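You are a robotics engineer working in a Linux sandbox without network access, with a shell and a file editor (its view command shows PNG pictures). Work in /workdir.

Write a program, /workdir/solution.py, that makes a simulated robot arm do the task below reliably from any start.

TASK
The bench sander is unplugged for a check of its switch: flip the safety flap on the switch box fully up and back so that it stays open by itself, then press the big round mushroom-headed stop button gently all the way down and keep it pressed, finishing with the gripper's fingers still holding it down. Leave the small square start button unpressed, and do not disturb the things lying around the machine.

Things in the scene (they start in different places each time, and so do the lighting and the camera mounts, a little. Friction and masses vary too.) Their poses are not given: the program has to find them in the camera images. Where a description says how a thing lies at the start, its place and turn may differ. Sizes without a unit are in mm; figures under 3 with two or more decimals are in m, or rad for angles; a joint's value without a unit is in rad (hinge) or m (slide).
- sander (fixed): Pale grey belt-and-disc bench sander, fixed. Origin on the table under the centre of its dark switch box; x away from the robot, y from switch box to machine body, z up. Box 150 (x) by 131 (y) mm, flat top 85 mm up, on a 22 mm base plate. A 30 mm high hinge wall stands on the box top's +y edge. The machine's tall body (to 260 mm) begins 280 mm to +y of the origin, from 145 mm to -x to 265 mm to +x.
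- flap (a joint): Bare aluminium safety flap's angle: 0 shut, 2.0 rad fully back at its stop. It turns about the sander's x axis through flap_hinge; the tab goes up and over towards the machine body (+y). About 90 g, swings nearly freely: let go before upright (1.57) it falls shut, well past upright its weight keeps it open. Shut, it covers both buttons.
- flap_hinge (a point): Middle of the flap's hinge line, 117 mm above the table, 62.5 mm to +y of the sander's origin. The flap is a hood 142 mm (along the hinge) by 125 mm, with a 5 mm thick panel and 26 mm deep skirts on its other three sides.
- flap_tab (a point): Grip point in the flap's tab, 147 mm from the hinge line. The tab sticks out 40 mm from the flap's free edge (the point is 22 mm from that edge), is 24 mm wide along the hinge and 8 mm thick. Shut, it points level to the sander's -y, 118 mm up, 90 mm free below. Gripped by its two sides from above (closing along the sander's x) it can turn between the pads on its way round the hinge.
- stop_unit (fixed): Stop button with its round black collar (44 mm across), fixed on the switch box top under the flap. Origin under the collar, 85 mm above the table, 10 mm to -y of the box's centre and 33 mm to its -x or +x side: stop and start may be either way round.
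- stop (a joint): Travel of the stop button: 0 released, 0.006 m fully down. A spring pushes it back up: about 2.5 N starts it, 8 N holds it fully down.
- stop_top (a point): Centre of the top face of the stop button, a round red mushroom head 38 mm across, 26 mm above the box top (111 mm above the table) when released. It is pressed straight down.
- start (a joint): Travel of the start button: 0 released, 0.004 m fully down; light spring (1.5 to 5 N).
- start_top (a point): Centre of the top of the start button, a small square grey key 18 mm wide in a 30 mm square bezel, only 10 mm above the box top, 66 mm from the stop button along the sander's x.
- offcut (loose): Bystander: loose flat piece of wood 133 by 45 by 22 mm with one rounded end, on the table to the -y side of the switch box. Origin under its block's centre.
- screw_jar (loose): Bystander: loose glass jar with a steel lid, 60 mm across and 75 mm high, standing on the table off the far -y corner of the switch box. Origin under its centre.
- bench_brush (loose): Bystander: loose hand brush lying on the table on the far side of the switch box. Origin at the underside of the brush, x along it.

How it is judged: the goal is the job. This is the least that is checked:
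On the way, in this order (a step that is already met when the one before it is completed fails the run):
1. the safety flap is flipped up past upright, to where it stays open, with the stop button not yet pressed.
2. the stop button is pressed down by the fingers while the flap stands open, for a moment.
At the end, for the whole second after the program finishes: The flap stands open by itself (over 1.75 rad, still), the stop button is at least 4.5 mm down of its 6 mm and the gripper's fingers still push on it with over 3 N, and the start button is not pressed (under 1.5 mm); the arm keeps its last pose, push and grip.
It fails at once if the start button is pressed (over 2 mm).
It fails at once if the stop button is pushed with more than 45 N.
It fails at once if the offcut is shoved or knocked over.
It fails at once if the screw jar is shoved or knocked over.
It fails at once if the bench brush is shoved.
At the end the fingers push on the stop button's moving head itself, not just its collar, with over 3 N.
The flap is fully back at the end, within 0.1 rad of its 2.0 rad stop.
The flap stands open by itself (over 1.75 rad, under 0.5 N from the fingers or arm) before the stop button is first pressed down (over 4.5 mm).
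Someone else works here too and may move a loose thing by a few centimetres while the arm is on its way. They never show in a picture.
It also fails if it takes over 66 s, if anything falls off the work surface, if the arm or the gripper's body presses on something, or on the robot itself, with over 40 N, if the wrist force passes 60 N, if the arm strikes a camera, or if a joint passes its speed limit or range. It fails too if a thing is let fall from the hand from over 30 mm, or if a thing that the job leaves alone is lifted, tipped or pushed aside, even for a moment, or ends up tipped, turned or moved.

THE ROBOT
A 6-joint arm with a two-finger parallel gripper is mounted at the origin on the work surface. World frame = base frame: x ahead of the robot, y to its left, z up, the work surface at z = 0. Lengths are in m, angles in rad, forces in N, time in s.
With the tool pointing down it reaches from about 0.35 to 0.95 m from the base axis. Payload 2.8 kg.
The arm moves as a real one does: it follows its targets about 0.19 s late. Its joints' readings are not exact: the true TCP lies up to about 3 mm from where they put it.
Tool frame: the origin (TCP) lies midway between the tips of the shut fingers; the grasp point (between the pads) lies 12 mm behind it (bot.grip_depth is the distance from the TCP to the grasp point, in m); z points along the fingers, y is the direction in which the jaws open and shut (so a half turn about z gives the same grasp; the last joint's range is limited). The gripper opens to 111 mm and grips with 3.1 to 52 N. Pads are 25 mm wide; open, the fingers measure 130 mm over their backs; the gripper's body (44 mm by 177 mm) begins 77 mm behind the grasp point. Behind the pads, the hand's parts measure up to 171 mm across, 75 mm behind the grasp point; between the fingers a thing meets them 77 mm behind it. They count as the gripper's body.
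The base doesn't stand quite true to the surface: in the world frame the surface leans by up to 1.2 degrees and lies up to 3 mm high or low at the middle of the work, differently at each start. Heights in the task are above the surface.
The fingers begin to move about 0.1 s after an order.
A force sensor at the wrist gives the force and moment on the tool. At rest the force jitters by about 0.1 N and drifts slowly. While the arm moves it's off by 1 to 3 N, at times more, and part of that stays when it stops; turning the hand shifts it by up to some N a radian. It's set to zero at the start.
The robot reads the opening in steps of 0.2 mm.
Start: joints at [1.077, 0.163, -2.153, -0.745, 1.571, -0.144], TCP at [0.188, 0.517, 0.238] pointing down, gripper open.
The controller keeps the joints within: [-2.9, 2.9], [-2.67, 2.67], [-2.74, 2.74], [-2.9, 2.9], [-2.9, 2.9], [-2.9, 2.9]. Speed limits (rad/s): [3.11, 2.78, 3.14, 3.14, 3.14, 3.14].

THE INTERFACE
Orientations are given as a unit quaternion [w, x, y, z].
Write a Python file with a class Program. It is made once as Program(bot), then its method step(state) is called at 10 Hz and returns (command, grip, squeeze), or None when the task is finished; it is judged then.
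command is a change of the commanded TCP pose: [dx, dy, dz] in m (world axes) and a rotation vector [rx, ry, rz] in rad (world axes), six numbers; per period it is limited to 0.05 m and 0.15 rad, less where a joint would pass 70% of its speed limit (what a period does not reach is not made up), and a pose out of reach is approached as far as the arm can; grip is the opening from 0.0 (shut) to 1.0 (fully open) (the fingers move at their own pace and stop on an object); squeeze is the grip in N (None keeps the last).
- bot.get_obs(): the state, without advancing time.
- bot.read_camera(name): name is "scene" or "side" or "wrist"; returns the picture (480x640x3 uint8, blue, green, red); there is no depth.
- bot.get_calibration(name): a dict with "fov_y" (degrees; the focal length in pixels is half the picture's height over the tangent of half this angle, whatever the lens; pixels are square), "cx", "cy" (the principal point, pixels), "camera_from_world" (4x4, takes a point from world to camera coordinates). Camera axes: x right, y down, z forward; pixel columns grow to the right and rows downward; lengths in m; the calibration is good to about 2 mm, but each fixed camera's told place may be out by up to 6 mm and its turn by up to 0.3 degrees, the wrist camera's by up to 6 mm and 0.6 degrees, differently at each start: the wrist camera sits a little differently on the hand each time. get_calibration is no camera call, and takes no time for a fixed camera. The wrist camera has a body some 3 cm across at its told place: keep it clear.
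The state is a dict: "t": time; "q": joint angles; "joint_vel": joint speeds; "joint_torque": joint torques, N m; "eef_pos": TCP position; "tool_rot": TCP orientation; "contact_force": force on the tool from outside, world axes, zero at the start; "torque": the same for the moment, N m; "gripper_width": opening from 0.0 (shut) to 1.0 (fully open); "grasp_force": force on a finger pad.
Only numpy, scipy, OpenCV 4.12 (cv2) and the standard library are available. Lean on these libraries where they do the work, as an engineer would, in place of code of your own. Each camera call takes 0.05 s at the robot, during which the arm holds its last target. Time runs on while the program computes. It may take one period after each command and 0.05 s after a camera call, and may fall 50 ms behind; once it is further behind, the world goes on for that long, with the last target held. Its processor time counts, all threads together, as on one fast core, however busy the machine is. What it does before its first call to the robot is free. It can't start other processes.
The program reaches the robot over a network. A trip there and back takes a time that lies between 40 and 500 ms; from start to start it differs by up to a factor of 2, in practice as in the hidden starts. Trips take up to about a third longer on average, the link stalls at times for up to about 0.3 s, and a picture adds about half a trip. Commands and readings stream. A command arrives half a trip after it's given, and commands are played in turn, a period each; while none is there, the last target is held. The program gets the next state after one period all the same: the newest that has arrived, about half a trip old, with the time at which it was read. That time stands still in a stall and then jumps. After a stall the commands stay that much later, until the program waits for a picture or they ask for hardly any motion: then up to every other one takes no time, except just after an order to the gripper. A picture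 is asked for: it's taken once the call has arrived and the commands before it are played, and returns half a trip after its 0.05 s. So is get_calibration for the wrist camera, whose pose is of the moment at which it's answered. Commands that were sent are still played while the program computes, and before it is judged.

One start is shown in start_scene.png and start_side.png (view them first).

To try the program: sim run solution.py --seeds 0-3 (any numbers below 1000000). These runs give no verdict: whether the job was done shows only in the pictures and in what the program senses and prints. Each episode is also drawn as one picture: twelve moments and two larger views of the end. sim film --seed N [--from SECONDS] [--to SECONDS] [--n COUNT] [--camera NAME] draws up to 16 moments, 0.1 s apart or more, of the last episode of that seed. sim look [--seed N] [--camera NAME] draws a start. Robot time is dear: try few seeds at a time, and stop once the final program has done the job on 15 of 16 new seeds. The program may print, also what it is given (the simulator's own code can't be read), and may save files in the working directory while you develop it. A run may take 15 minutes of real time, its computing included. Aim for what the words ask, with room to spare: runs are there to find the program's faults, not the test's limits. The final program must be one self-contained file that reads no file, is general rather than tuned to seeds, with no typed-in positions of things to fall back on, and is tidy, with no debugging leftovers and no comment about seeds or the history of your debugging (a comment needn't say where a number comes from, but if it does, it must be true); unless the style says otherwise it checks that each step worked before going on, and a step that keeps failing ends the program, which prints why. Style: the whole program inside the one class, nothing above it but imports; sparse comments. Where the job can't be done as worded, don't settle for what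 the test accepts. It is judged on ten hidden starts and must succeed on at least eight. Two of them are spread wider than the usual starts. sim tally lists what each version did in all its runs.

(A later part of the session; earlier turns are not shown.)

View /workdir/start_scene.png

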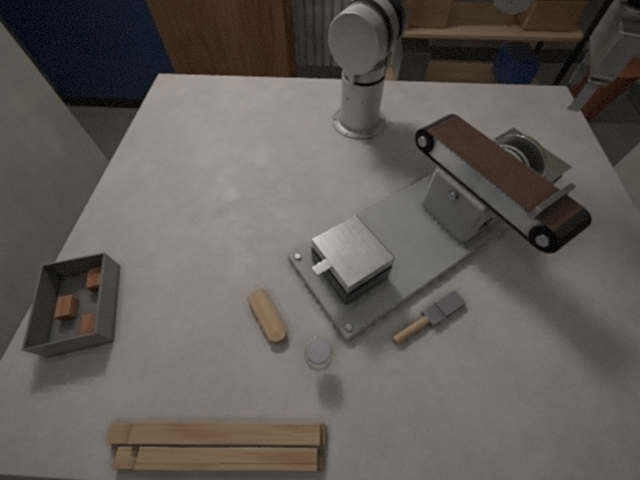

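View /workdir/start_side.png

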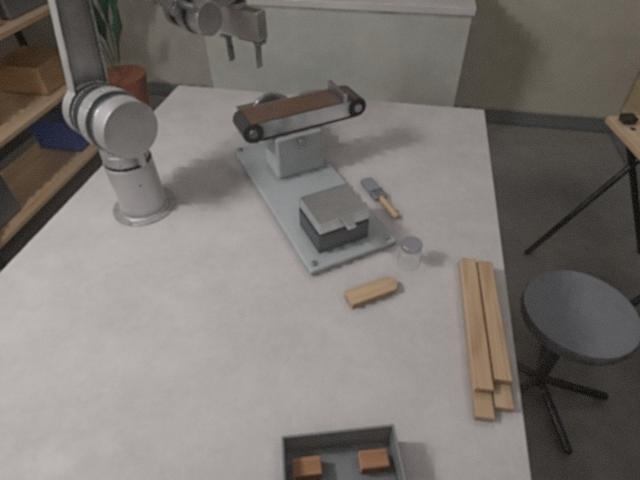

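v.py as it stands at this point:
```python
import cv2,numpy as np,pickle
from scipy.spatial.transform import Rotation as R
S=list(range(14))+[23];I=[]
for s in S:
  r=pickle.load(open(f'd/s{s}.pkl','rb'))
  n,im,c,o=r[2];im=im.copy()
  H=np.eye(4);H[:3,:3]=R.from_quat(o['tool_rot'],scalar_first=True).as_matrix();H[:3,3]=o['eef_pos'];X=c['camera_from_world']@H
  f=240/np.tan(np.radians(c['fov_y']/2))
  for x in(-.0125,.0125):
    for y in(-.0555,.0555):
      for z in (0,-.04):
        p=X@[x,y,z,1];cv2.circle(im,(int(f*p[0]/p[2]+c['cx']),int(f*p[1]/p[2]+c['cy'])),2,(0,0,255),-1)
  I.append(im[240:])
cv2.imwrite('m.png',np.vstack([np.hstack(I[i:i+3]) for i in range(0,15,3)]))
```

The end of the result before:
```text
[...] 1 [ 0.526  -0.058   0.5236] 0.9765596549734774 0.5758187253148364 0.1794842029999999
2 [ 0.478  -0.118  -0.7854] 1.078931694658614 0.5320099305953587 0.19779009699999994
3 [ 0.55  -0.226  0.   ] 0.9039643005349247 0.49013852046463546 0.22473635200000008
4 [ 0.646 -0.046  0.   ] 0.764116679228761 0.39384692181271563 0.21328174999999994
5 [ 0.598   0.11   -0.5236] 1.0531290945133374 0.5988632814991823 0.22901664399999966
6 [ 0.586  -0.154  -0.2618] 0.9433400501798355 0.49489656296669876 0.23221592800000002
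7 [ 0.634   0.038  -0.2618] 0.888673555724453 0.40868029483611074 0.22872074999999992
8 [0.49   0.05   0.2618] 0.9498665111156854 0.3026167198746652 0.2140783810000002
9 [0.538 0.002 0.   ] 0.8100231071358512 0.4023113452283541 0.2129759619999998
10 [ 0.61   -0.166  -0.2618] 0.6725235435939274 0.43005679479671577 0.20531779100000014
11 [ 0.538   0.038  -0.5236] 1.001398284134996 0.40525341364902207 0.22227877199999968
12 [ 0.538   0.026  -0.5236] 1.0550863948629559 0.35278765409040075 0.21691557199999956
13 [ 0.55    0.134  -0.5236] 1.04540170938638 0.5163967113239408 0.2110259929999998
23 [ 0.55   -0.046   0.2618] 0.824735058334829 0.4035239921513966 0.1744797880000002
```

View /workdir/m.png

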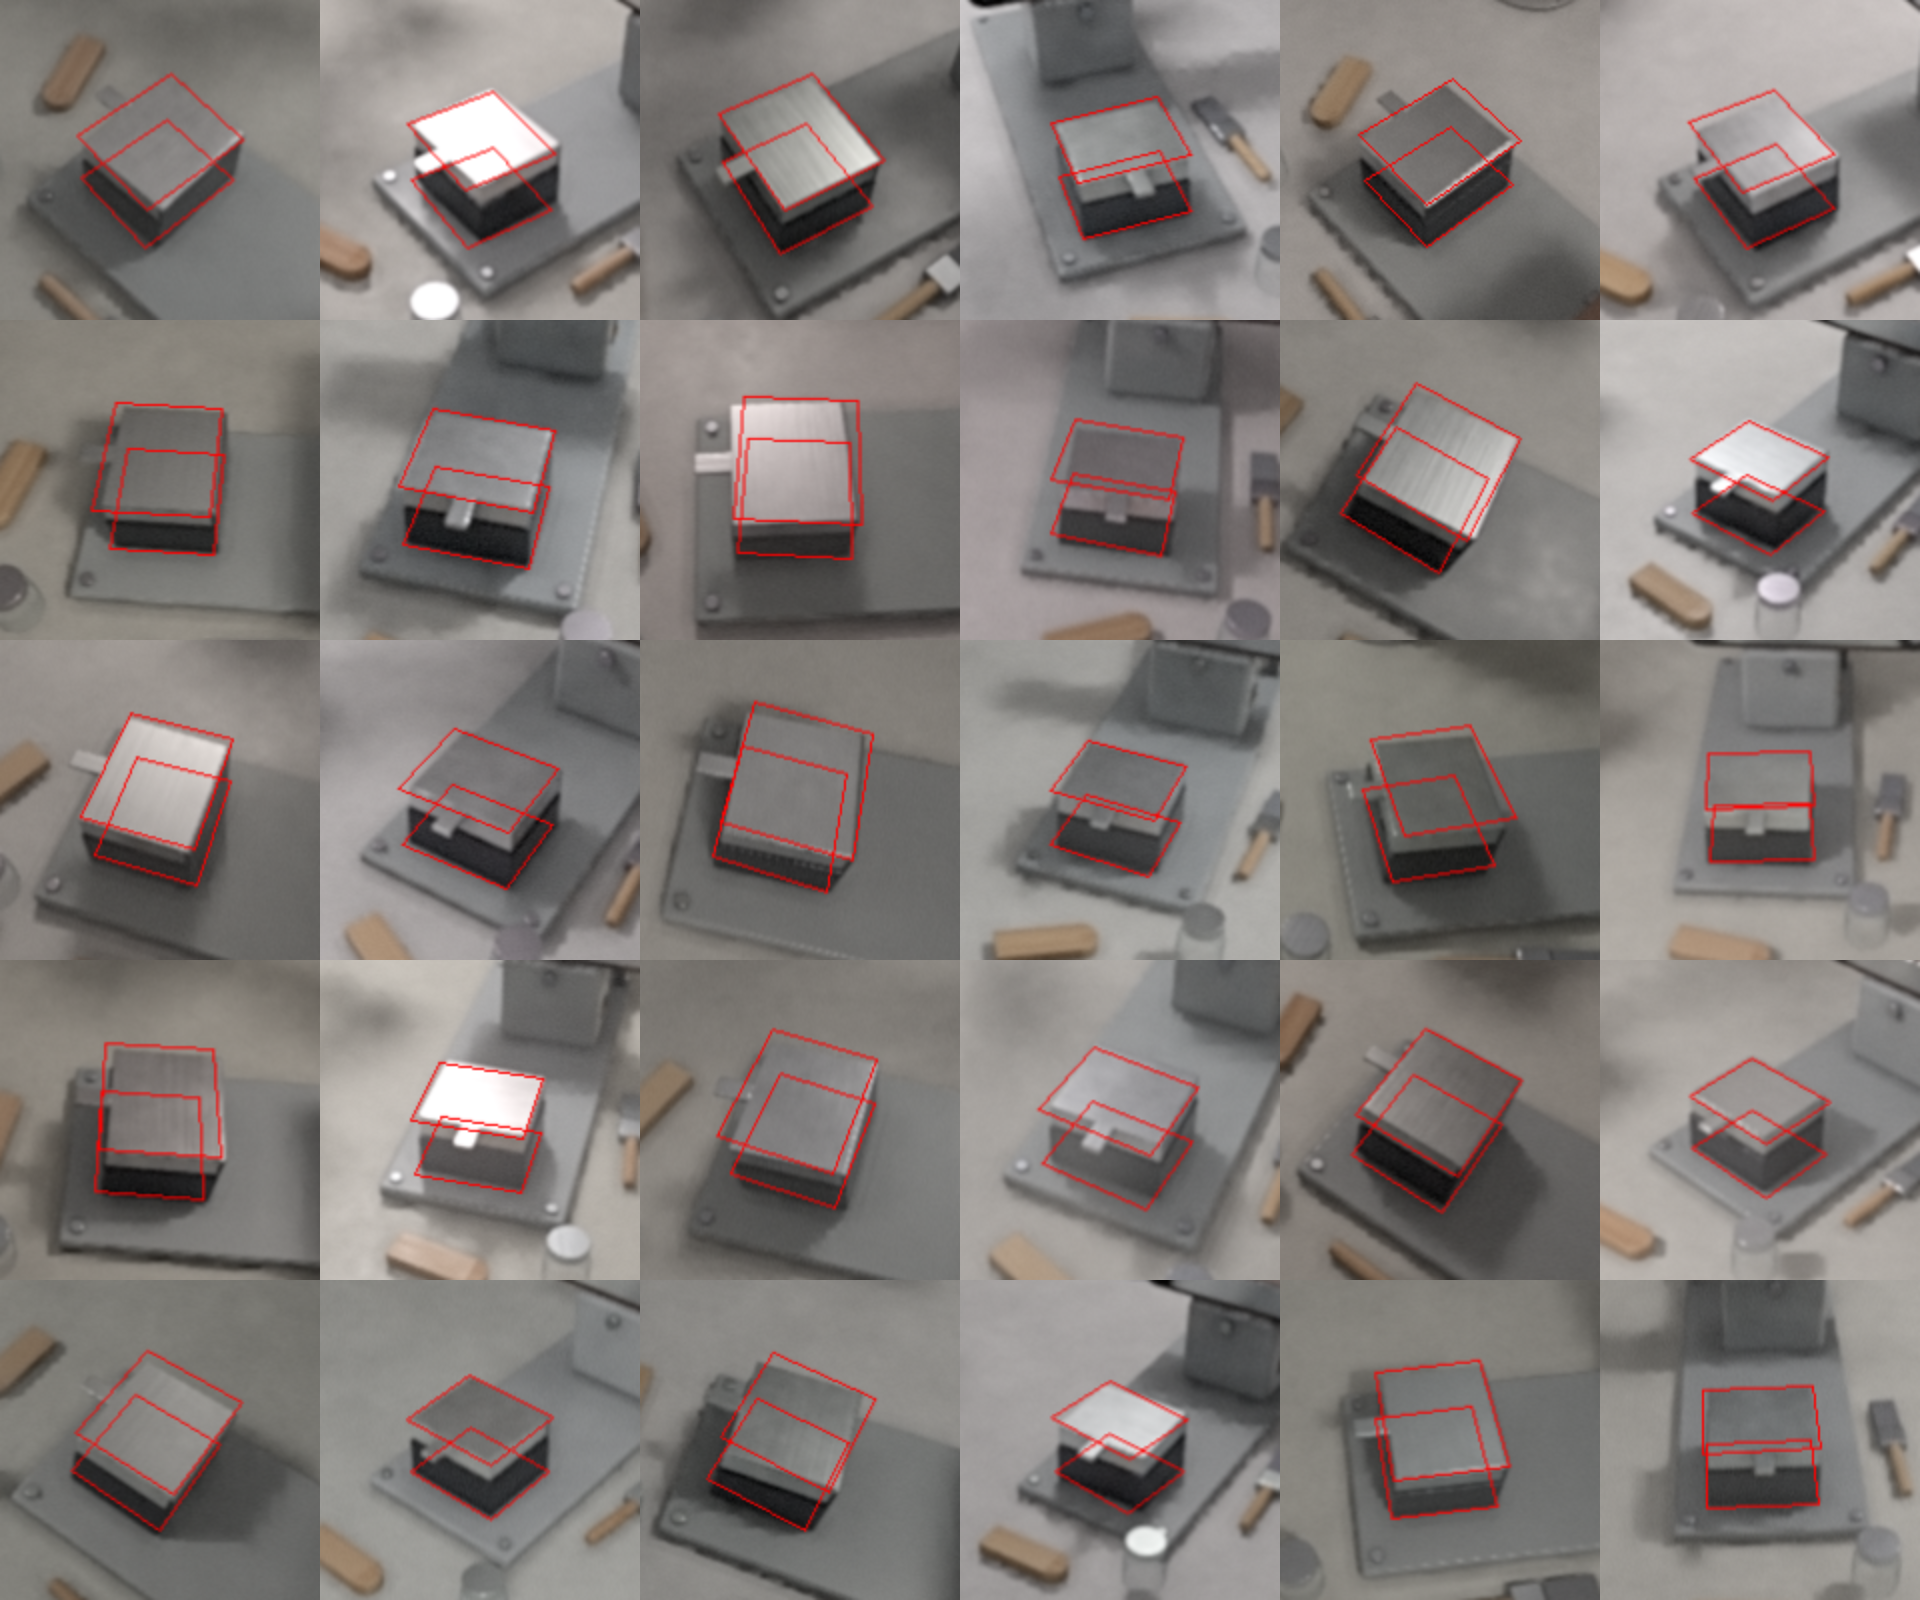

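```bash
cd /workdir; cat > base.py <<'E'
import cv2
import numpy as np
from scipy.optimize import least_squares
from scipy.spatial.transform import Rotation


class Program:
    BOX = np.array([0.075, 0.0655])

    def __init__(self, bot):
        self.bot = bot
        self.grip, self.squeeze = 1.0, 8.0
        self.job = self.run()

    def step(self, state):
        self.state = state
        try:
            return next(self.job, None)
        except RuntimeError as why:
            print(f"Stopped at {state['t']:.1f} s: {why}")
            return None

    @staticmethod
    def frame(rot, pos):
        T = np.eye(4)
        T[:3, :3], T[:3, 3] = rot.as_matrix(), pos
        return T

    @staticmethod
    def grid(*axes):
        return np.stack(np.meshgrid(*axes), -1).reshape(-1, len(axes))

    @staticmethod
    def hand(yaw, tilt=0.0):
        return Rotation.from_euler("ZYX", [yaw, tilt, np.pi])

    def send(self, pos=None, turn=None):
        pos = self.pos if pos is None else np.array(pos)
        turn = self.turn if turn is None else np.array(turn)
        command = np.r_[pos - self.pos, (self.hand(*turn) * self.hand(*self.turn).inv()).as_rotvec()]
        self.pos, self.turn = pos, turn
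        return command, self.grip, self.squeeze

    def glide(self, pos, turn=None, speed=0.25):
        p0, t0 = self.pos, self.turn
        dp, dt = pos - p0, (t0 if turn is None else turn) - t0
        n = int(15 * max(np.linalg.norm(dp) / speed, np.linalg.norm(dt) / 1.3)) + 2
        for u in np.linspace(0, 1, n + 1)[1:]:
            u = u * u * (3 - 2 * u)
            yield self.send(p0 + u * dp, t0 + u * dt)

    def settle(self):
        for _ in range(30):
            yield self.send()
            s = self.state
            off = (Rotation.from_quat(s["tool_rot"], scalar_first=True) * self.hand(*self.turn).inv()).magnitude()
            if np.linalg.norm(s["eef_pos"] - self.pos) < 0.003 and off < 0.01 and np.abs(s["joint_vel"]).max() < 0.015:
                return
        raise RuntimeError("the arm did not reach its target")

    def shoot(self, name):
        image, cal = self.bot.read_camera(name), self.bot.get_calibration(name)
        f = image.shape[0] / 2 / np.tan(np.radians(cal["fov_y"]) / 2)
        T = np.array(cal["camera_from_world"])
        return dict(image=image, T=T, eye=np.linalg.inv(T)[:3, 3],
                    K=np.array([[f, 0, cal["cx"]], [0, f, cal["cy"]], [0, 0, 1]]),
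                    log=np.log(cv2.GaussianBlur(image.astype(np.float32), (0, 0), 0.8) + 10))

    @staticmethod
    def lookup(view, picture, poses, points):
        c, s = np.cos(poses[:, 2:]), np.sin(poses[:, 2:])
        x, y, z = np.transpose(points)
        world = np.stack([poses[:, :1] + c * x - s * y, poses[:, 1:2] + s * x + c * y, 0 * c + z], -1)
        uv = cv2.perspectiveTransform(world.astype(np.float32), view["K"] @ view["T"][:3])
        return cv2.remap(picture, uv, None, cv2.INTER_LINEAR, borderMode=cv2.BORDER_REPLICATE)

    def wall_score(self, views, poses):
        score = np.zeros(len(poses))
        for view in views:
            grey = view["log"] @ np.float32([1, 1, 1]) / 3
            to_eye = view["eye"][:2] - poses[:, :2]
            bearing = np.arctan2(to_eye[:, 1], to_eye[:, 0]) - poses[:, 2]
            for n in np.array([[1, 0], [-1, 0], [0, 1], [0, -1]]):
                facing = n[0] * np.cos(bearing) + n[1] * np.sin(bearing) - 0.07 / np.linalg.norm(to_eye, axis=1)
                if facing.max() > 0:
                    points = [[*(self.BOX * (n + u * n[::-1]) + out * n), z]
                              for out, z in ((0, 0.052), (0.022, 0.022), (-0.004, 0.112))
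                              for u in np.linspace(-0.8, 0.8, 5)]
                    wall, plate, skirt = self.lookup(view, grey, poses, points).reshape(-1, 3, 5).swapaxes(0, 1)
                    score += facing.clip(0) * (np.minimum(plate, skirt) - wall).clip(-0.3, 0.5).mean(1)
        return score

    def find_box(self, views):
        xy = self.grid(np.arange(0.25, 0.95, 0.012), np.arange(-0.55, 0.55, 0.012))
        poses = [np.c_[xy, np.full(len(xy), yaw)] for yaw in np.radians(np.arange(-45, 45, 15))]
        best = np.vstack(poses)[np.argmax([self.wall_score(views, p) for p in poses])]
        turns = best + np.outer([-1, 0, 1], [0, 0, np.pi / 2])
        belt = self.grid(np.linspace(-0.08, 0.18, 9), [0.32, 0.34, 0.36], [0.25])
        brown = sum(self.lookup(v, v["log"] @ np.float32([-0.5, -1, 1]), turns, belt).mean(1) for v in views)
        near = np.linspace(-0.015, 0.015, 11)
        poses = turns[brown.argmax()] + self.grid(near, near, np.radians(np.arange(-14, 15, 2)))
        score = self.wall_score(views, poses)
        self.dbg = (brown, score.max())
        if score.max() < 0.5:
            raise RuntimeError("the switch box is not to be seen")
        return np.average(poses, axis=0, weights=np.exp(50 * (score - score.max())))
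E
cat base.py > probe3.py; cat >> probe3.py <<'E'

    def run(self):
        import pickle
        s=self.state
        self.pos=np.array(s['eef_pos']); self.turn=Rotation.from_quat(s['tool_rot'],scalar_first=True).as_euler('ZYX')[:2]
        V=[self.shoot(n) for n in ('scene','side')]
        x,y,yaw=p=self.find_box(V)
        S=self.frame(Rotation.from_euler('z',yaw),[x,y,0])
        V.append(self.shoot('wrist'))
        yield from self.glide(self.pos+[0,0,.12])
        first=True
        for dy,tilt,dist in ((np.pi/2,0,.15),(0,0,.15),(-np.pi/2,-.4,.15),(-np.pi/2,0,.12)):
            turn=np.array([yaw+dy,tilt]); H=self.hand(*turn)
            tgt=(S@[0,-.015,.12,1])[:3]-H.apply([.04,0,dist])
            if first: yield from self.glide(np.r_[tgt[:2],self.pos[2]],turn); first=False
            yield from self.glide(tgt,turn)
            yield from self.settle()
            V.append(self.shoot('wrist')); V[-1]['st']=self.bot.get_obs()
            o=V[-1]['st']; print(o['t'],np.round(o['q'],2),np.round(o['eef_pos']-self.pos,4),np.round(o['contact_force'],1))
        for v in V: del v['log']
        pickle.dump((p,V),open('/workdir/d/w%.3f_%.3f.pkl'%(x,y),'wb'))
E
cat > t1.py <<'E'
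import pickle,numpy as np,time
from base import Program
class B:
    def __init__(s,r): s.r={x[0]:x for x in r}
    def read_camera(s,n): return s.r[n][1]
    def get_calibration(s,n): return s.r[n][2]
Program.run=lambda s:None
np.set_printoptions(precision=3,suppress=True)
for s in list(range(14))+[23]:
    P=Program(B(pickle.load(open(f'd/s{s}.pkl','rb'))));t=time.process_time()
    p=P.find_box([P.shoot('scene'),P.shoot('side')]);print(s,p[:2],np.degrees(p[2]).round(1),P.dbg,time.process_time()-t)
E
python3 t1.py && sim run probe3.py --seeds 1-4
```

```text
0 [ 0.527 -0.092] -38.6 (array([-4.725, -4.212, -5.08 ], dtype=float32), np.float64(1.1185381188377082)) 0.2242125020000001
1 [ 0.528 -0.059] 34.5 (array([-4.966, -4.281, -4.786], dtype=float32), np.float64(0.9997708820506248)) 0.21245259800000005
2 [ 0.48  -0.123] -41.3 (array([-4.85 , -4.398, -4.935], dtype=float32), np.float64(1.1254400013289105)) 0.21584275900000005
3 [ 0.545 -0.224] -3.5 (array([-4.91 , -4.101, -4.72 ], dtype=float32), np.float64(0.951150713442755)) 0.21871471300000023
4 [ 0.652 -0.055] 4.9 (array([-4.368, -3.655, -4.857], dtype=float32), np.float64(0.8216529895454765)) 0.21562354400000006
5 [0.598 0.115] -30.3 (array([-4.86 , -3.998, -4.912], dtype=float32), np.float64(1.059977284149687)) 0.20359880399999986
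6 [ 0.592 -0.159] -18.6 (array([-4.791, -3.726, -5.004], dtype=float32), np.float64(1.0354450315228756)) 0.18816595000000014
7 [0.634 0.032] -11.4 (array([-4.783, -3.666, -4.845], dtype=float32), np.float64(0.9204497781224337)) 0.1901943209999999
8 [0.495 0.047] 11.7 (array([-4.808, -4.052, -4.507], dtype=float32), np.float64(0.9615379677276219)) 0.20824519500000038
9 [0.539 0.   ] -0.1 (array([-4.911, -4.567, -4.914], dtype=float32), np.float64(0.833572643884386)) 0.22678647800000018
10 [ 0.614 -0.162] -14.0 (array([-4.664, -4.123, -5.009], dtype=float32), np.float64(0.7265301564802059)) 0.23981748099999978
11 [0.533 0.04 ] -34.1 (array([-4.858, -3.597, -4.858], dtype=float32), np.float64(1.0528829714855397)) 0.22697303800000013
12 [0.537 0.029] -30.0 (array([-4.898, -3.625, -4.695], dtype=float32), np.float64(1.0682862821954888)) 0.24004114099999985
13 [0.552 0.13 ] -23.5 (array([-4.885, -4.181, -4.779], dtype=float32), np.float64(1.0638055712975076)) 0.20553402400000031
23 [ 0.551 -0.051] 21.9 (array([-5.016, -3.88 , -4.738], dtype=float32), np.float64(0.9030585977076422)) 0.2443359979999995
seed 1: ran (16.07 s, 0.14 s of it while the program computed)
  peaks (forces smoothed over 0.04 s; joint_speed as a share of its limit): {'wrist_N': 1.23, 'joint_speed': 0.45}
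  printed:
    7.5667 [-0.32  0.15 -2.05 -0.63  1.57 -2.5 ] [0.0005 0.0002 0.0015] [-0.3  0.3  0.1]
    10.325 [-0.34  0.02 -2.2  -0.65  1.57 -0.94] [0.0002 0.0005 0.0003] [ 0.1 -0.1  0. ]
    13.1833 [ 0.01  0.11 -2.52 -1.29  1.24  0.94] [0.0001 0.0003 0.0007] [-0.4  0.4  0.1]
    14.725 [-0.23  0.08 -2.24 -0.75  1.57  0.74] [0.0002 0.0005 0.0007] [-0.6  0.7 -0.1]
seed 2: ran (16.2 s, 0.12 s of it while the program computed)
  peaks (forces smoothed over 0.04 s; joint_speed as a share of its limit): {'wrist_N': 1.22, 'joint_speed': 0.46}
  printed:
    7.725 [-0.52 -0.08 -2.29 -0.64  1.57 -1.37] [0.0004 0.0003 0.0014] [-0.1 -0.2 -0. ]
    10.55 [-0.42 -0.13 -2.34 -0.64  1.57  0.3 ] [0.0004 0.0003 0.0007] [-0.1 -0.2 -0.4]
    13.4 [-0.12  0.2  -1.96 -0.36  1.24  2.21] [0.0001 0.0004 0.0006] [-0.3 -0.2  0.3]
    14.8583 [-0.36  0.06 -2.26 -0.75  1.57  1.93] [0.0003 0.0005 0.0005] [-0.2  0.4 -0.2]
seed 3: ran (18.27 s, 0.1 s of it while the program computed)
  peaks (forces smoothed over 0.04 s; joint_speed as a share of its limit): {'wrist_N': 1.05, 'joint_speed': 0.44}
  printed:
    8.9333 [-0.61  0.23 -1.94 -0.6   1.57 -2.12] [0.0003 0.0004 0.0013] [-0.   0.  -0.3]
    11.9833 [-0.58  0.12 -2.09 -0.64  1.57 -0.52] [0.0002 0.0004 0.0006] [ 0.1 -0.1 -0.7]
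    15.225 [-0.24  0.24 -2.17 -0.92  1.18  1.38] [0.0002 0.0004 0.0006] [-0.7 -0.2 -0.3]
    16.9083 [-0.48  0.22 -2.07 -0.72  1.57  1.15] [0.0002 0.0005 0.0005] [-0.3  0.  -0.6]
seed 4: ran (17.26 s, 0.12 s of it while the program computed)
  peaks (forces smoothed over 0.04 s; joint_speed as a share of its limit): {'wrist_N': 1.13, 'joint_speed': 0.44}
  printed:
    8.3917 [-0.28  0.35 -1.77 -0.56  1.57 -1.94] [0.0003 0.0004 0.0013] [ 0.6  0.7 -0.2]
    11.3583 [-0.25  0.25 -1.92 -0.6   1.57 -0.33] [0.0002 0.0004 0.0005] [ 0.1  0.4 -0. ]
    14.3167 [ 0.06  0.39 -1.89 -0.72  1.17  1.54] [0.0002 0.0003 0.0007] [ 0.7  0.7 -0.2]
    15.8833 [-0.17  0.37 -1.86 -0.66  1.57  1.32] [0.0002 0.0006 0.0004] [0.4 0.  0.4]
seed 1 drawn, picture: /workdir/pics/film_43_1.png
seed 2 drawn, picture: /workdir/pics/film_43_2.png
seed 3 drawn, picture: /workdir/pics/film_43_3.png
seed 4 drawn, picture: /workdir/pics/film_43_4.png
4 run
```

```bash
cd /workdir; cat > v.py <<'E'
import cv2,numpy as np,pickle,glob
from base import *
rows=[]
for f in sorted(glob.glob('d/w*.pkl')):
  p,V=pickle.load(open(f,'rb'));S=Program.frame(Rotation.from_euler('z',p[2]),[p[0],p[1],0]);I=[]
  for v in V[3:]:
    im=v['image'].copy()
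    P=np.array([[a*.071,b*.0625,.1195] for a,b in((1,1),(1,-1),(-1,-1),(-1,1))])
    for u in cv2.perspectiveTransform(P[None],v['K']@(v['T']@S)[:3])[0]: cv2.circle(im,tuple(u.round().astype(int)),2,(0,0,255),-1)
    I.append(im[:420,70:570])
  rows.append(np.hstack(I))
cv2.imwrite('m.png',np.vstack(rows))
E
python3 v.py
```

View /workdir/m.png

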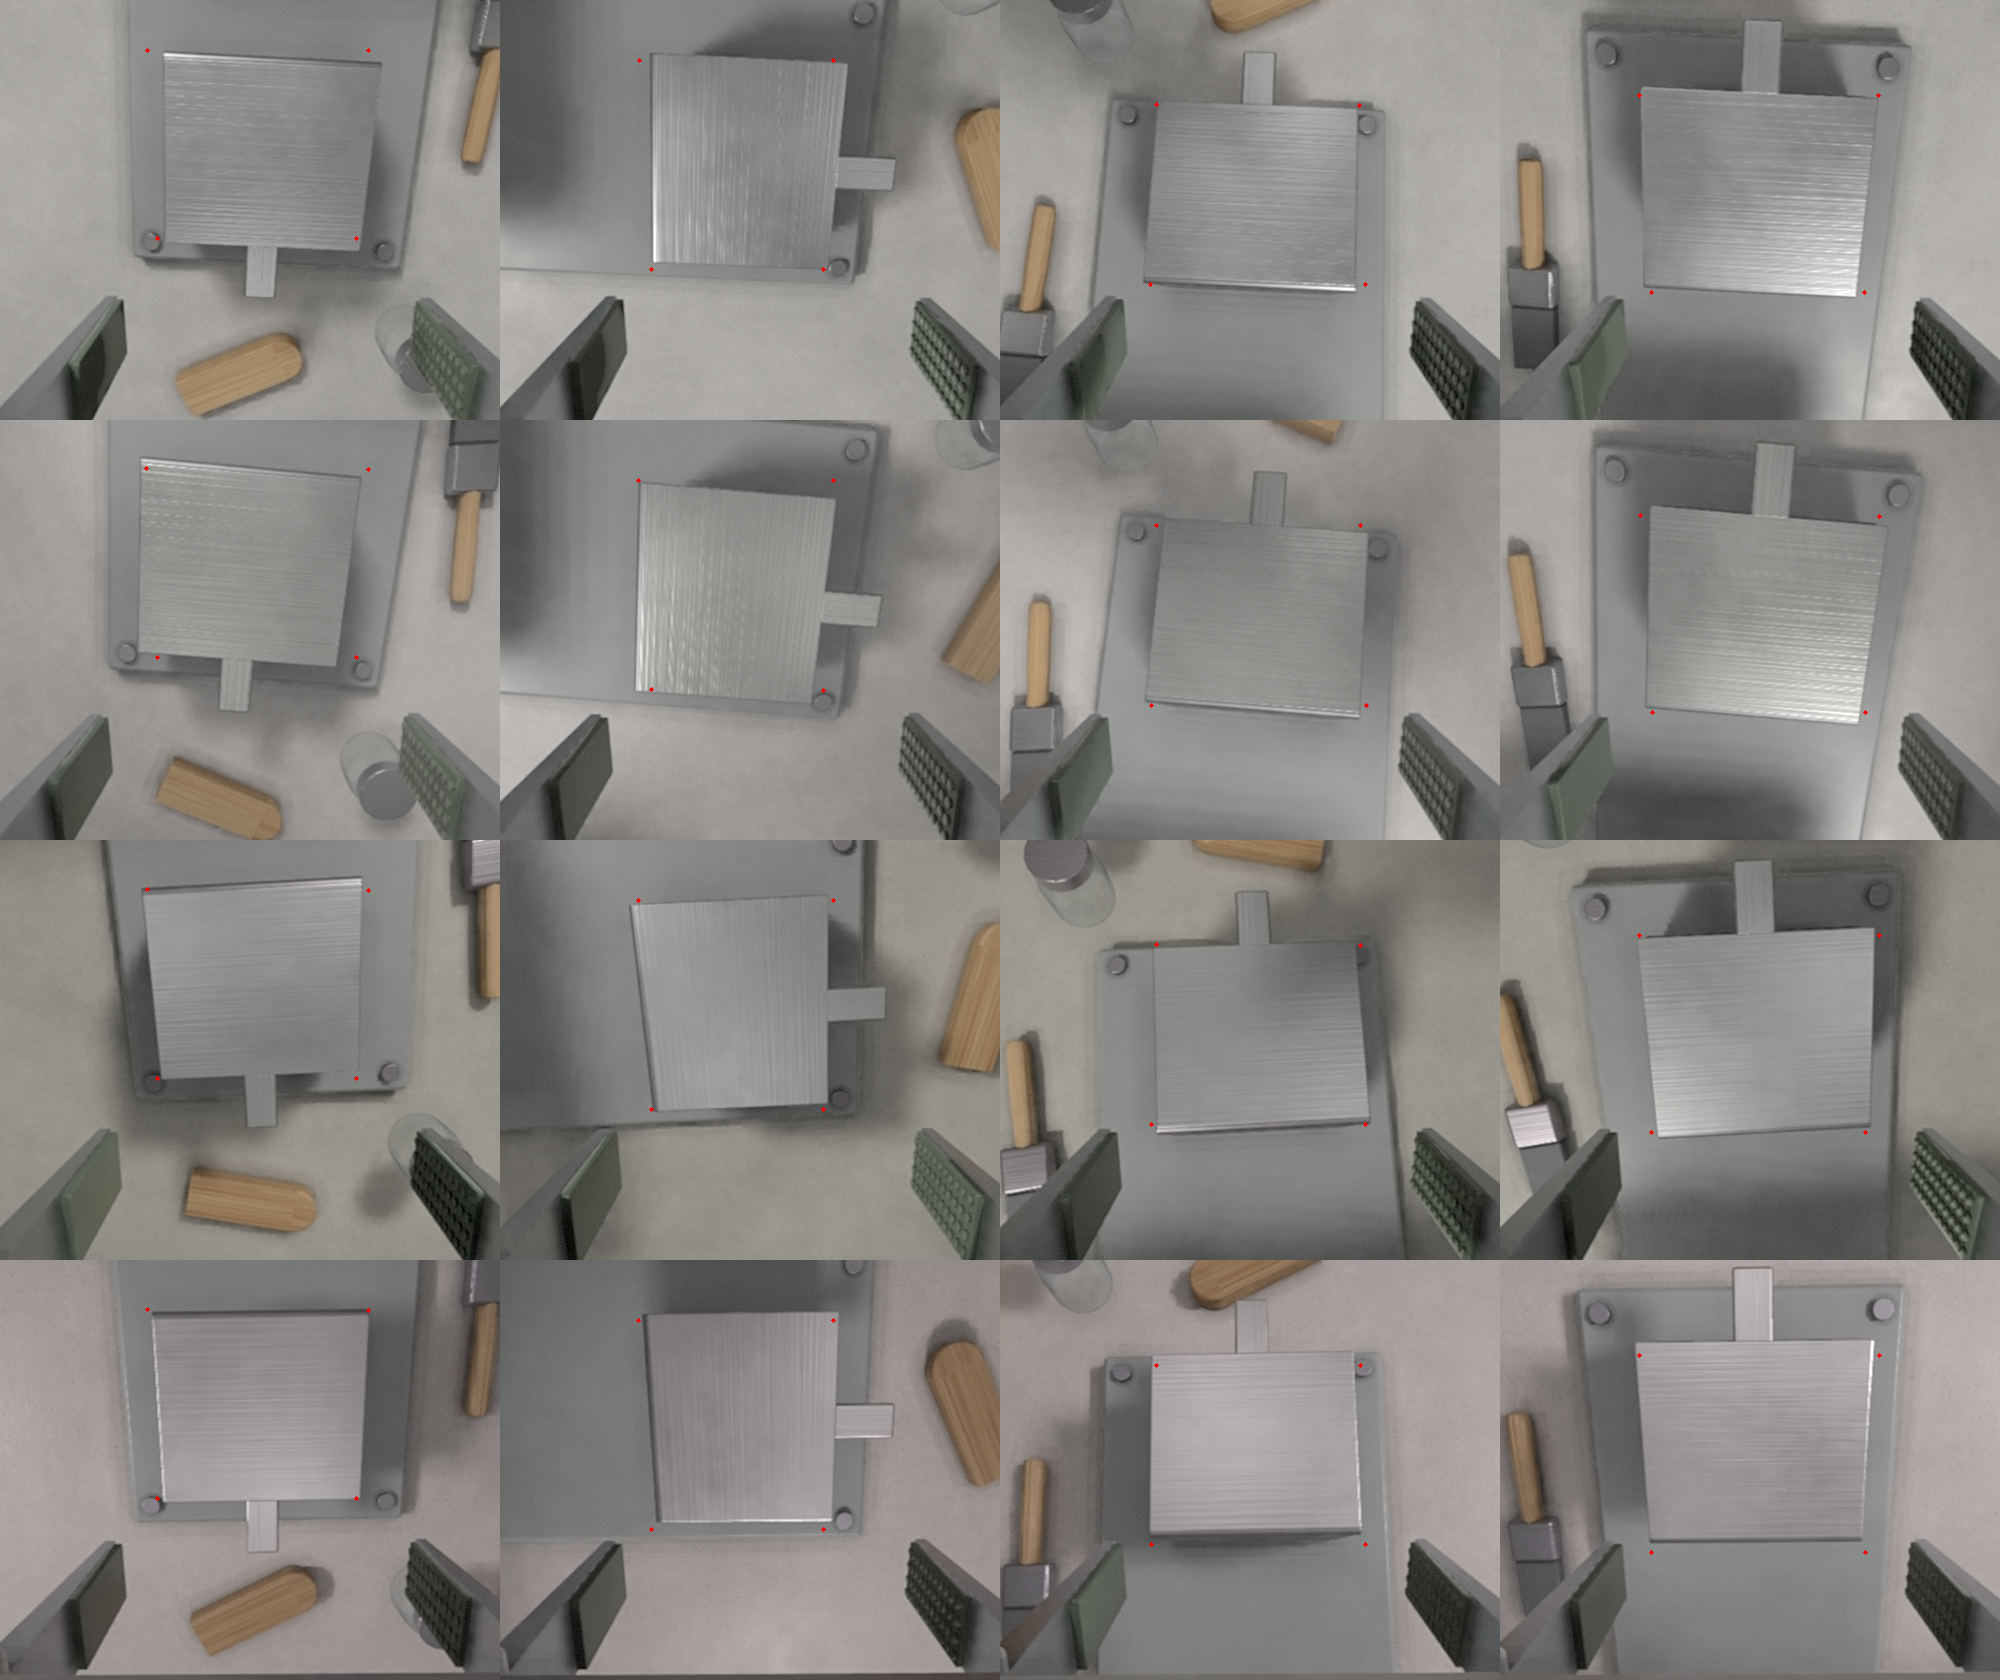

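```bash
cd /workdir; cat > fit.py <<'E'

    # Top outline of the shut flap and its tab, in the sander's frame.
    OUTLINE = np.array([
        [[-0.071, -0.058, 0.1195], [-0.071, 0.056, 0.1195]],
        [[0.071, -0.058, 0.1195], [0.071, 0.056, 0.1195]],
        [[-0.067, -0.0625, 0.1195], [-0.016, -0.0625, 0.1195]],
        [[0.016, -0.0625, 0.1195], [0.067, -0.0625, 0.1195]],
        [[-0.067, 0.0655, 0.118], [0.067, 0.0655, 0.118]],
        [[-0.012, -0.100, 0.122], [-0.012, -0.066, 0.122]],
        [[0.012, -0.100, 0.122], [0.012, -0.066, 0.122]],
        [[-0.009, -0.1025, 0.122], [0.009, -0.1025, 0.122]]])

    def shift(self, x):
        return self.frame(Rotation.from_rotvec(x[3:]), x[:3])

    def flat(self, pose):
        return self.frame(Rotation.from_euler("z", pose[2]), [pose[0], pose[1], 0])

    def match_outline(self, view, guess):
        slopes = [cv2.Sobel(view["log"], cv2.CV_32F, *d, scale=1 / 8) for d in ((1, 0), (0, 1))]
        near = np.arange(-0.024, 0.0241, 0.0015)
        poses = guess + self.grid(near, near, np.radians(np.arange(-9, 9.1, 1)))
        P = view["K"] @ (view["T"] @ self.flat(guess))[:3]
        score = 0
        for a, b in self.OUTLINE:
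            du, dv = np.diff(cv2.perspectiveTransform(np.array([[a, b]]), P)[0], axis=0)[0]
            across = (slopes[0] * float(dv) - slopes[1] * float(du)) / float(np.hypot(du, dv))
            edge = cv2.dilate(np.tanh(np.linalg.norm(across, axis=2) / 0.06), np.ones((3, 3)))
            length = np.linalg.norm(b - a)
            seen = self.lookup(view, cv2.GaussianBlur(edge, (0, 0), 1), poses, np.linspace(a, b, 10))
            score = score + np.sqrt(length) * seen.mean(1)
        return poses[score.argmax()]

    def edge_points(self, view, P, reach):
        """Pieces of the outline: middle point, and the edge nearest it in the picture (place, normal)."""
        found = []
        steps = np.arange(-reach - 1, reach + 1.01, 0.25)
        for k, (a, b) in enumerate(self.OUTLINE):
            ends = np.linspace(a, b, int(np.linalg.norm(b - a) / 0.016) + 1)
            for a, b in zip(ends, ends[1:]):
                uv = cv2.perspectiveTransform(np.linspace(a, b, 21)[None], P)[0]
                along = uv[-1] - uv[0]
                normal = np.array([along[1], -along[0]]) / np.linalg.norm(along)
                if not np.all((uv > 8) & (uv < [632, 400])):
                    continue
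                strip = (uv[:, None] + steps[:, None] * normal).astype(np.float32)
                profile = cv2.remap(view["log"], strip, None, cv2.INTER_LINEAR).mean(0)
                slope = np.linalg.norm(profile[4:] - profile[:-4], axis=1)
                i = np.argmax(slope * np.exp(-0.5 * (steps[2:-2] / reach) ** 2))
                if slope[i] > 0.012 and 0 < i < len(slope) - 1:
                    found.append([*(a + b) / 2, *(uv[10] + steps[i + 2] * normal), *normal, k])
        return np.reshape(found, (-1, 8))

    def fit_sander(self, views, guess):
        """Fit the sander's pose and the wrist camera's mounting error together."""
        matches = [self.match_outline(v, guess) for v in views]
        start = self.flat(np.mean(matches, axis=0))
        spread = np.array([0.02, 0.02, 0.003, 0.01, 0.01, 0.1, 0.003, 0.003, 0.003, 0.006, 0.006, 0.006])

        def camera(view, x):
            return view["K"] @ (self.shift(x[6:]) @ view["T"] @ start @ self.shift(x[:6]))[:3]

        def misses(x):
            return np.concatenate([((cv2.perspectiveTransform(e[None, :, :3].copy(), camera(v, x))[0] - e[:, 3:5])
                                    * e[:, 5:7]).sum(1) for v, e in zip(views, edges) if len(e)])

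        x = np.zeros(12)
        cameras = [v["K"] @ (v["T"] @ self.flat(m))[:3] for v, m in zip(views, matches)]
        for reach in (6, 4, 3, 2):
            edges = [self.edge_points(v, P, reach) for v, P in zip(views, cameras)]
            x = least_squares(lambda x: np.r_[misses(x) / 1.5, x / spread], x, x_scale=spread, loss="soft_l1").x
            cameras = [camera(v, x) for v in views]
        self.dbg = x, edges, misses(x), cameras, matches
        return start @ self.shift(x[:6]), self.shift(x[6:])
E
cat base.py fit.py > bf.py
cat > t2.py <<'E'
import pickle,glob,time
from bf import *
np.set_printoptions(precision=2,suppress=True,linewidth=160)
Program.run=lambda s:None
P=Program(None);rows=[];ER=[]
for f in sorted(glob.glob('d/w*.pkl')):
  p,V=pickle.load(open(f,'rb'));V=V[3:]
  for v in V: v['log']=np.log(cv2.GaussianBlur(v['image'].astype(np.float32), (0, 0), 0.8) + 10)
  for sel in ([0,3],[0,1,3],[0,1,2,3]):
    t=time.process_time();S,M=P.fit_sander([V[i] for i in sel],p);x,E,m,C,ma=P.dbg
    print(sel,(S@[0,-.085,.118,1])[:3]*1e3,Rotation.from_matrix(S[:3,:3]).as_euler('ZYX',degrees=True),x[6:9]*1e3,np.degrees(x[9:]),len(m),'%.2f %.2f'%(np.median(abs(m)),time.process_time()-t))
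  I=[];j=0
  for v,e,c in zip(V,E,C):
    im=v['image'].copy();r=m[j:j+len(e)];j+=len(e)
    print('   ',np.array([np.median(r[e[:,7]==k]) for k in range(8)]))
    for q in e: cv2.circle(im,tuple(q[3:5].round().astype(int)),1,(0,255,0),-1)
    for u in cv2.perspectiveTransform(P.OUTLINE,c).reshape(-1,2): cv2.circle(im,tuple(u.round().astype(int)),1,(0,0,255),-1)
    I.append(im[:340,150:550])
  rows.append(np.hstack(I))
cv2.imwrite('m.png',np.vstack(rows))
E
python3 t2.py
```

View /workdir/m.png

```text
[0, 3] [ 421.44 -191.05  115.6 ] [-44.11   0.13   0.38] [1.45 1.61 2.71] [-0.08  0.16  0.03] 66 0.33 0.52
[0, 1, 3] [ 421.34 -190.99  115.54] [-44.16   0.12   0.43] [1.49 1.51 2.66] [-0.11  0.15  0.03] 99 0.26 0.74
[0, 1, 2, 3] [ 421.53 -191.27  114.23] [-44.07   0.07   0.66] [2.22 1.69 1.72] [-0.15 -0.    0.02] 132 0.30 0.95
    [-0.03 -0.27 -0.03 -0.1  -0.07  0.91 -1.86 -1.86]
    [-0.08  0.02  0.27  0.44  0.2   1.35 -1.54 -1.33]
    [ 0.94  0.22  0.63 -0.44 -0.3   1.27 -1.37  0.25]
    [-0.59  0.2   0.33  0.29  0.06  1.12 -1.66 -1.24]
[0, 3] [ 567.34 -136.67  116.6 ] [29.69  0.23  0.44] [-3.33  0.41  0.9 ] [-0.08 -0.12 -0.01] 66 0.23 0.54
[0, 1, 3] [ 567.33 -136.63  116.35] [29.79  0.31  0.5 ] [-3.16  0.14  0.98] [-0.14 -0.14 -0.02] 99 0.26 0.73
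[0, 1, 2, 3] [ 567.4  -136.66  117.59] [29.71  0.25  0.29] [-3.13  0.42  1.24] [-0.06 -0.16 -0.01] 132 0.26 0.97
    [ 0.17 -0.08  0.04 -0.27  0.11  1.46 -1.53 -1.94]
    [-0.31 -0.11  0.22  0.13  0.13  1.73 -1.14 -1.53]
    [-0.23  0.23  0.28  0.94 -0.27  0.06  0.32 -0.48]
    [-0.49  0.31  0.26  0.15  0.05  1.6  -1.27 -1.52]
[0, 3] [ 542.19 -308.71  115.94] [-1.    0.14  0.29] [-0.21 -1.77  1.13] [ 0.02 -0.03 -0.  ] 66 0.30 0.42
[0, 1, 3] [ 542.15 -308.75  115.62] [-0.98  0.08  0.48] [-0.23 -1.78  1.16] [ 0.01 -0.02 -0.  ] 99 0.43 0.71
[0, 1, 2, 3] [ 542.38 -308.78  114.84] [-0.84  0.16  0.35] [ 0.24 -1.38  0.31] [ 0.03 -0.11 -0.01] 132 0.42 0.97
    [ 0.25 -0.23 -0.09  0.2   0.03  1.85 -1.02 -1.8 ]
    [ 0.04 -0.4   0.48  1.02 -0.44  1.87 -1.   -1.  ]
    [ 0.2  -0.23  0.96  0.28 -0.41  1.32 -0.3  -0.48]
    [-0.29  0.23  0.48  0.54 -0.14  1.26 -1.23 -0.96]
[0, 3] [ 663.53 -144.84  116.09] [5.7  0.14 0.02] [-0.11 -2.47  1.2 ] [0.13 0.01 0.  ] 64 0.18 0.46
[0, 1, 3] [ 663.56 -144.73  116.22] [ 5.74  0.29 -0.01] [-0.03 -3.03  1.1 ] [ 0.01 -0.01 -0.  ] 98 0.21 0.69
[0, 1, 2, 3] [ 663.74 -144.92  118.57] [5.78 0.4  0.86] [ 0.28 -4.44  4.92] [-0.05 -0.09 -0.01] 130 0.27 0.96
    [ 0.3   0.3   0.28 -0.06 -0.13  1.12 -0.89 -1.51]
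    [-0.53  0.05  0.02 -0.05 -0.03  1.1  -1.15 -1.54]
    [ 0.03  0.54 -0.49 -0.62  0.72  0.36 -0.02 -1.58]
    [-0.26  0.02 -0.02 -0.05  0.18  1.33 -1.68   nan]
numpy/_core/fromnumeric.py:3860: RuntimeWarning: Mean of empty slice.
  return _methods._mean(a, axis=axis, dtype=dtype,
numpy/_core/_methods.py:144: RuntimeWarning: invalid value encountered in scalar divide
  ret = ret.dtype.type(ret / rcount)
```

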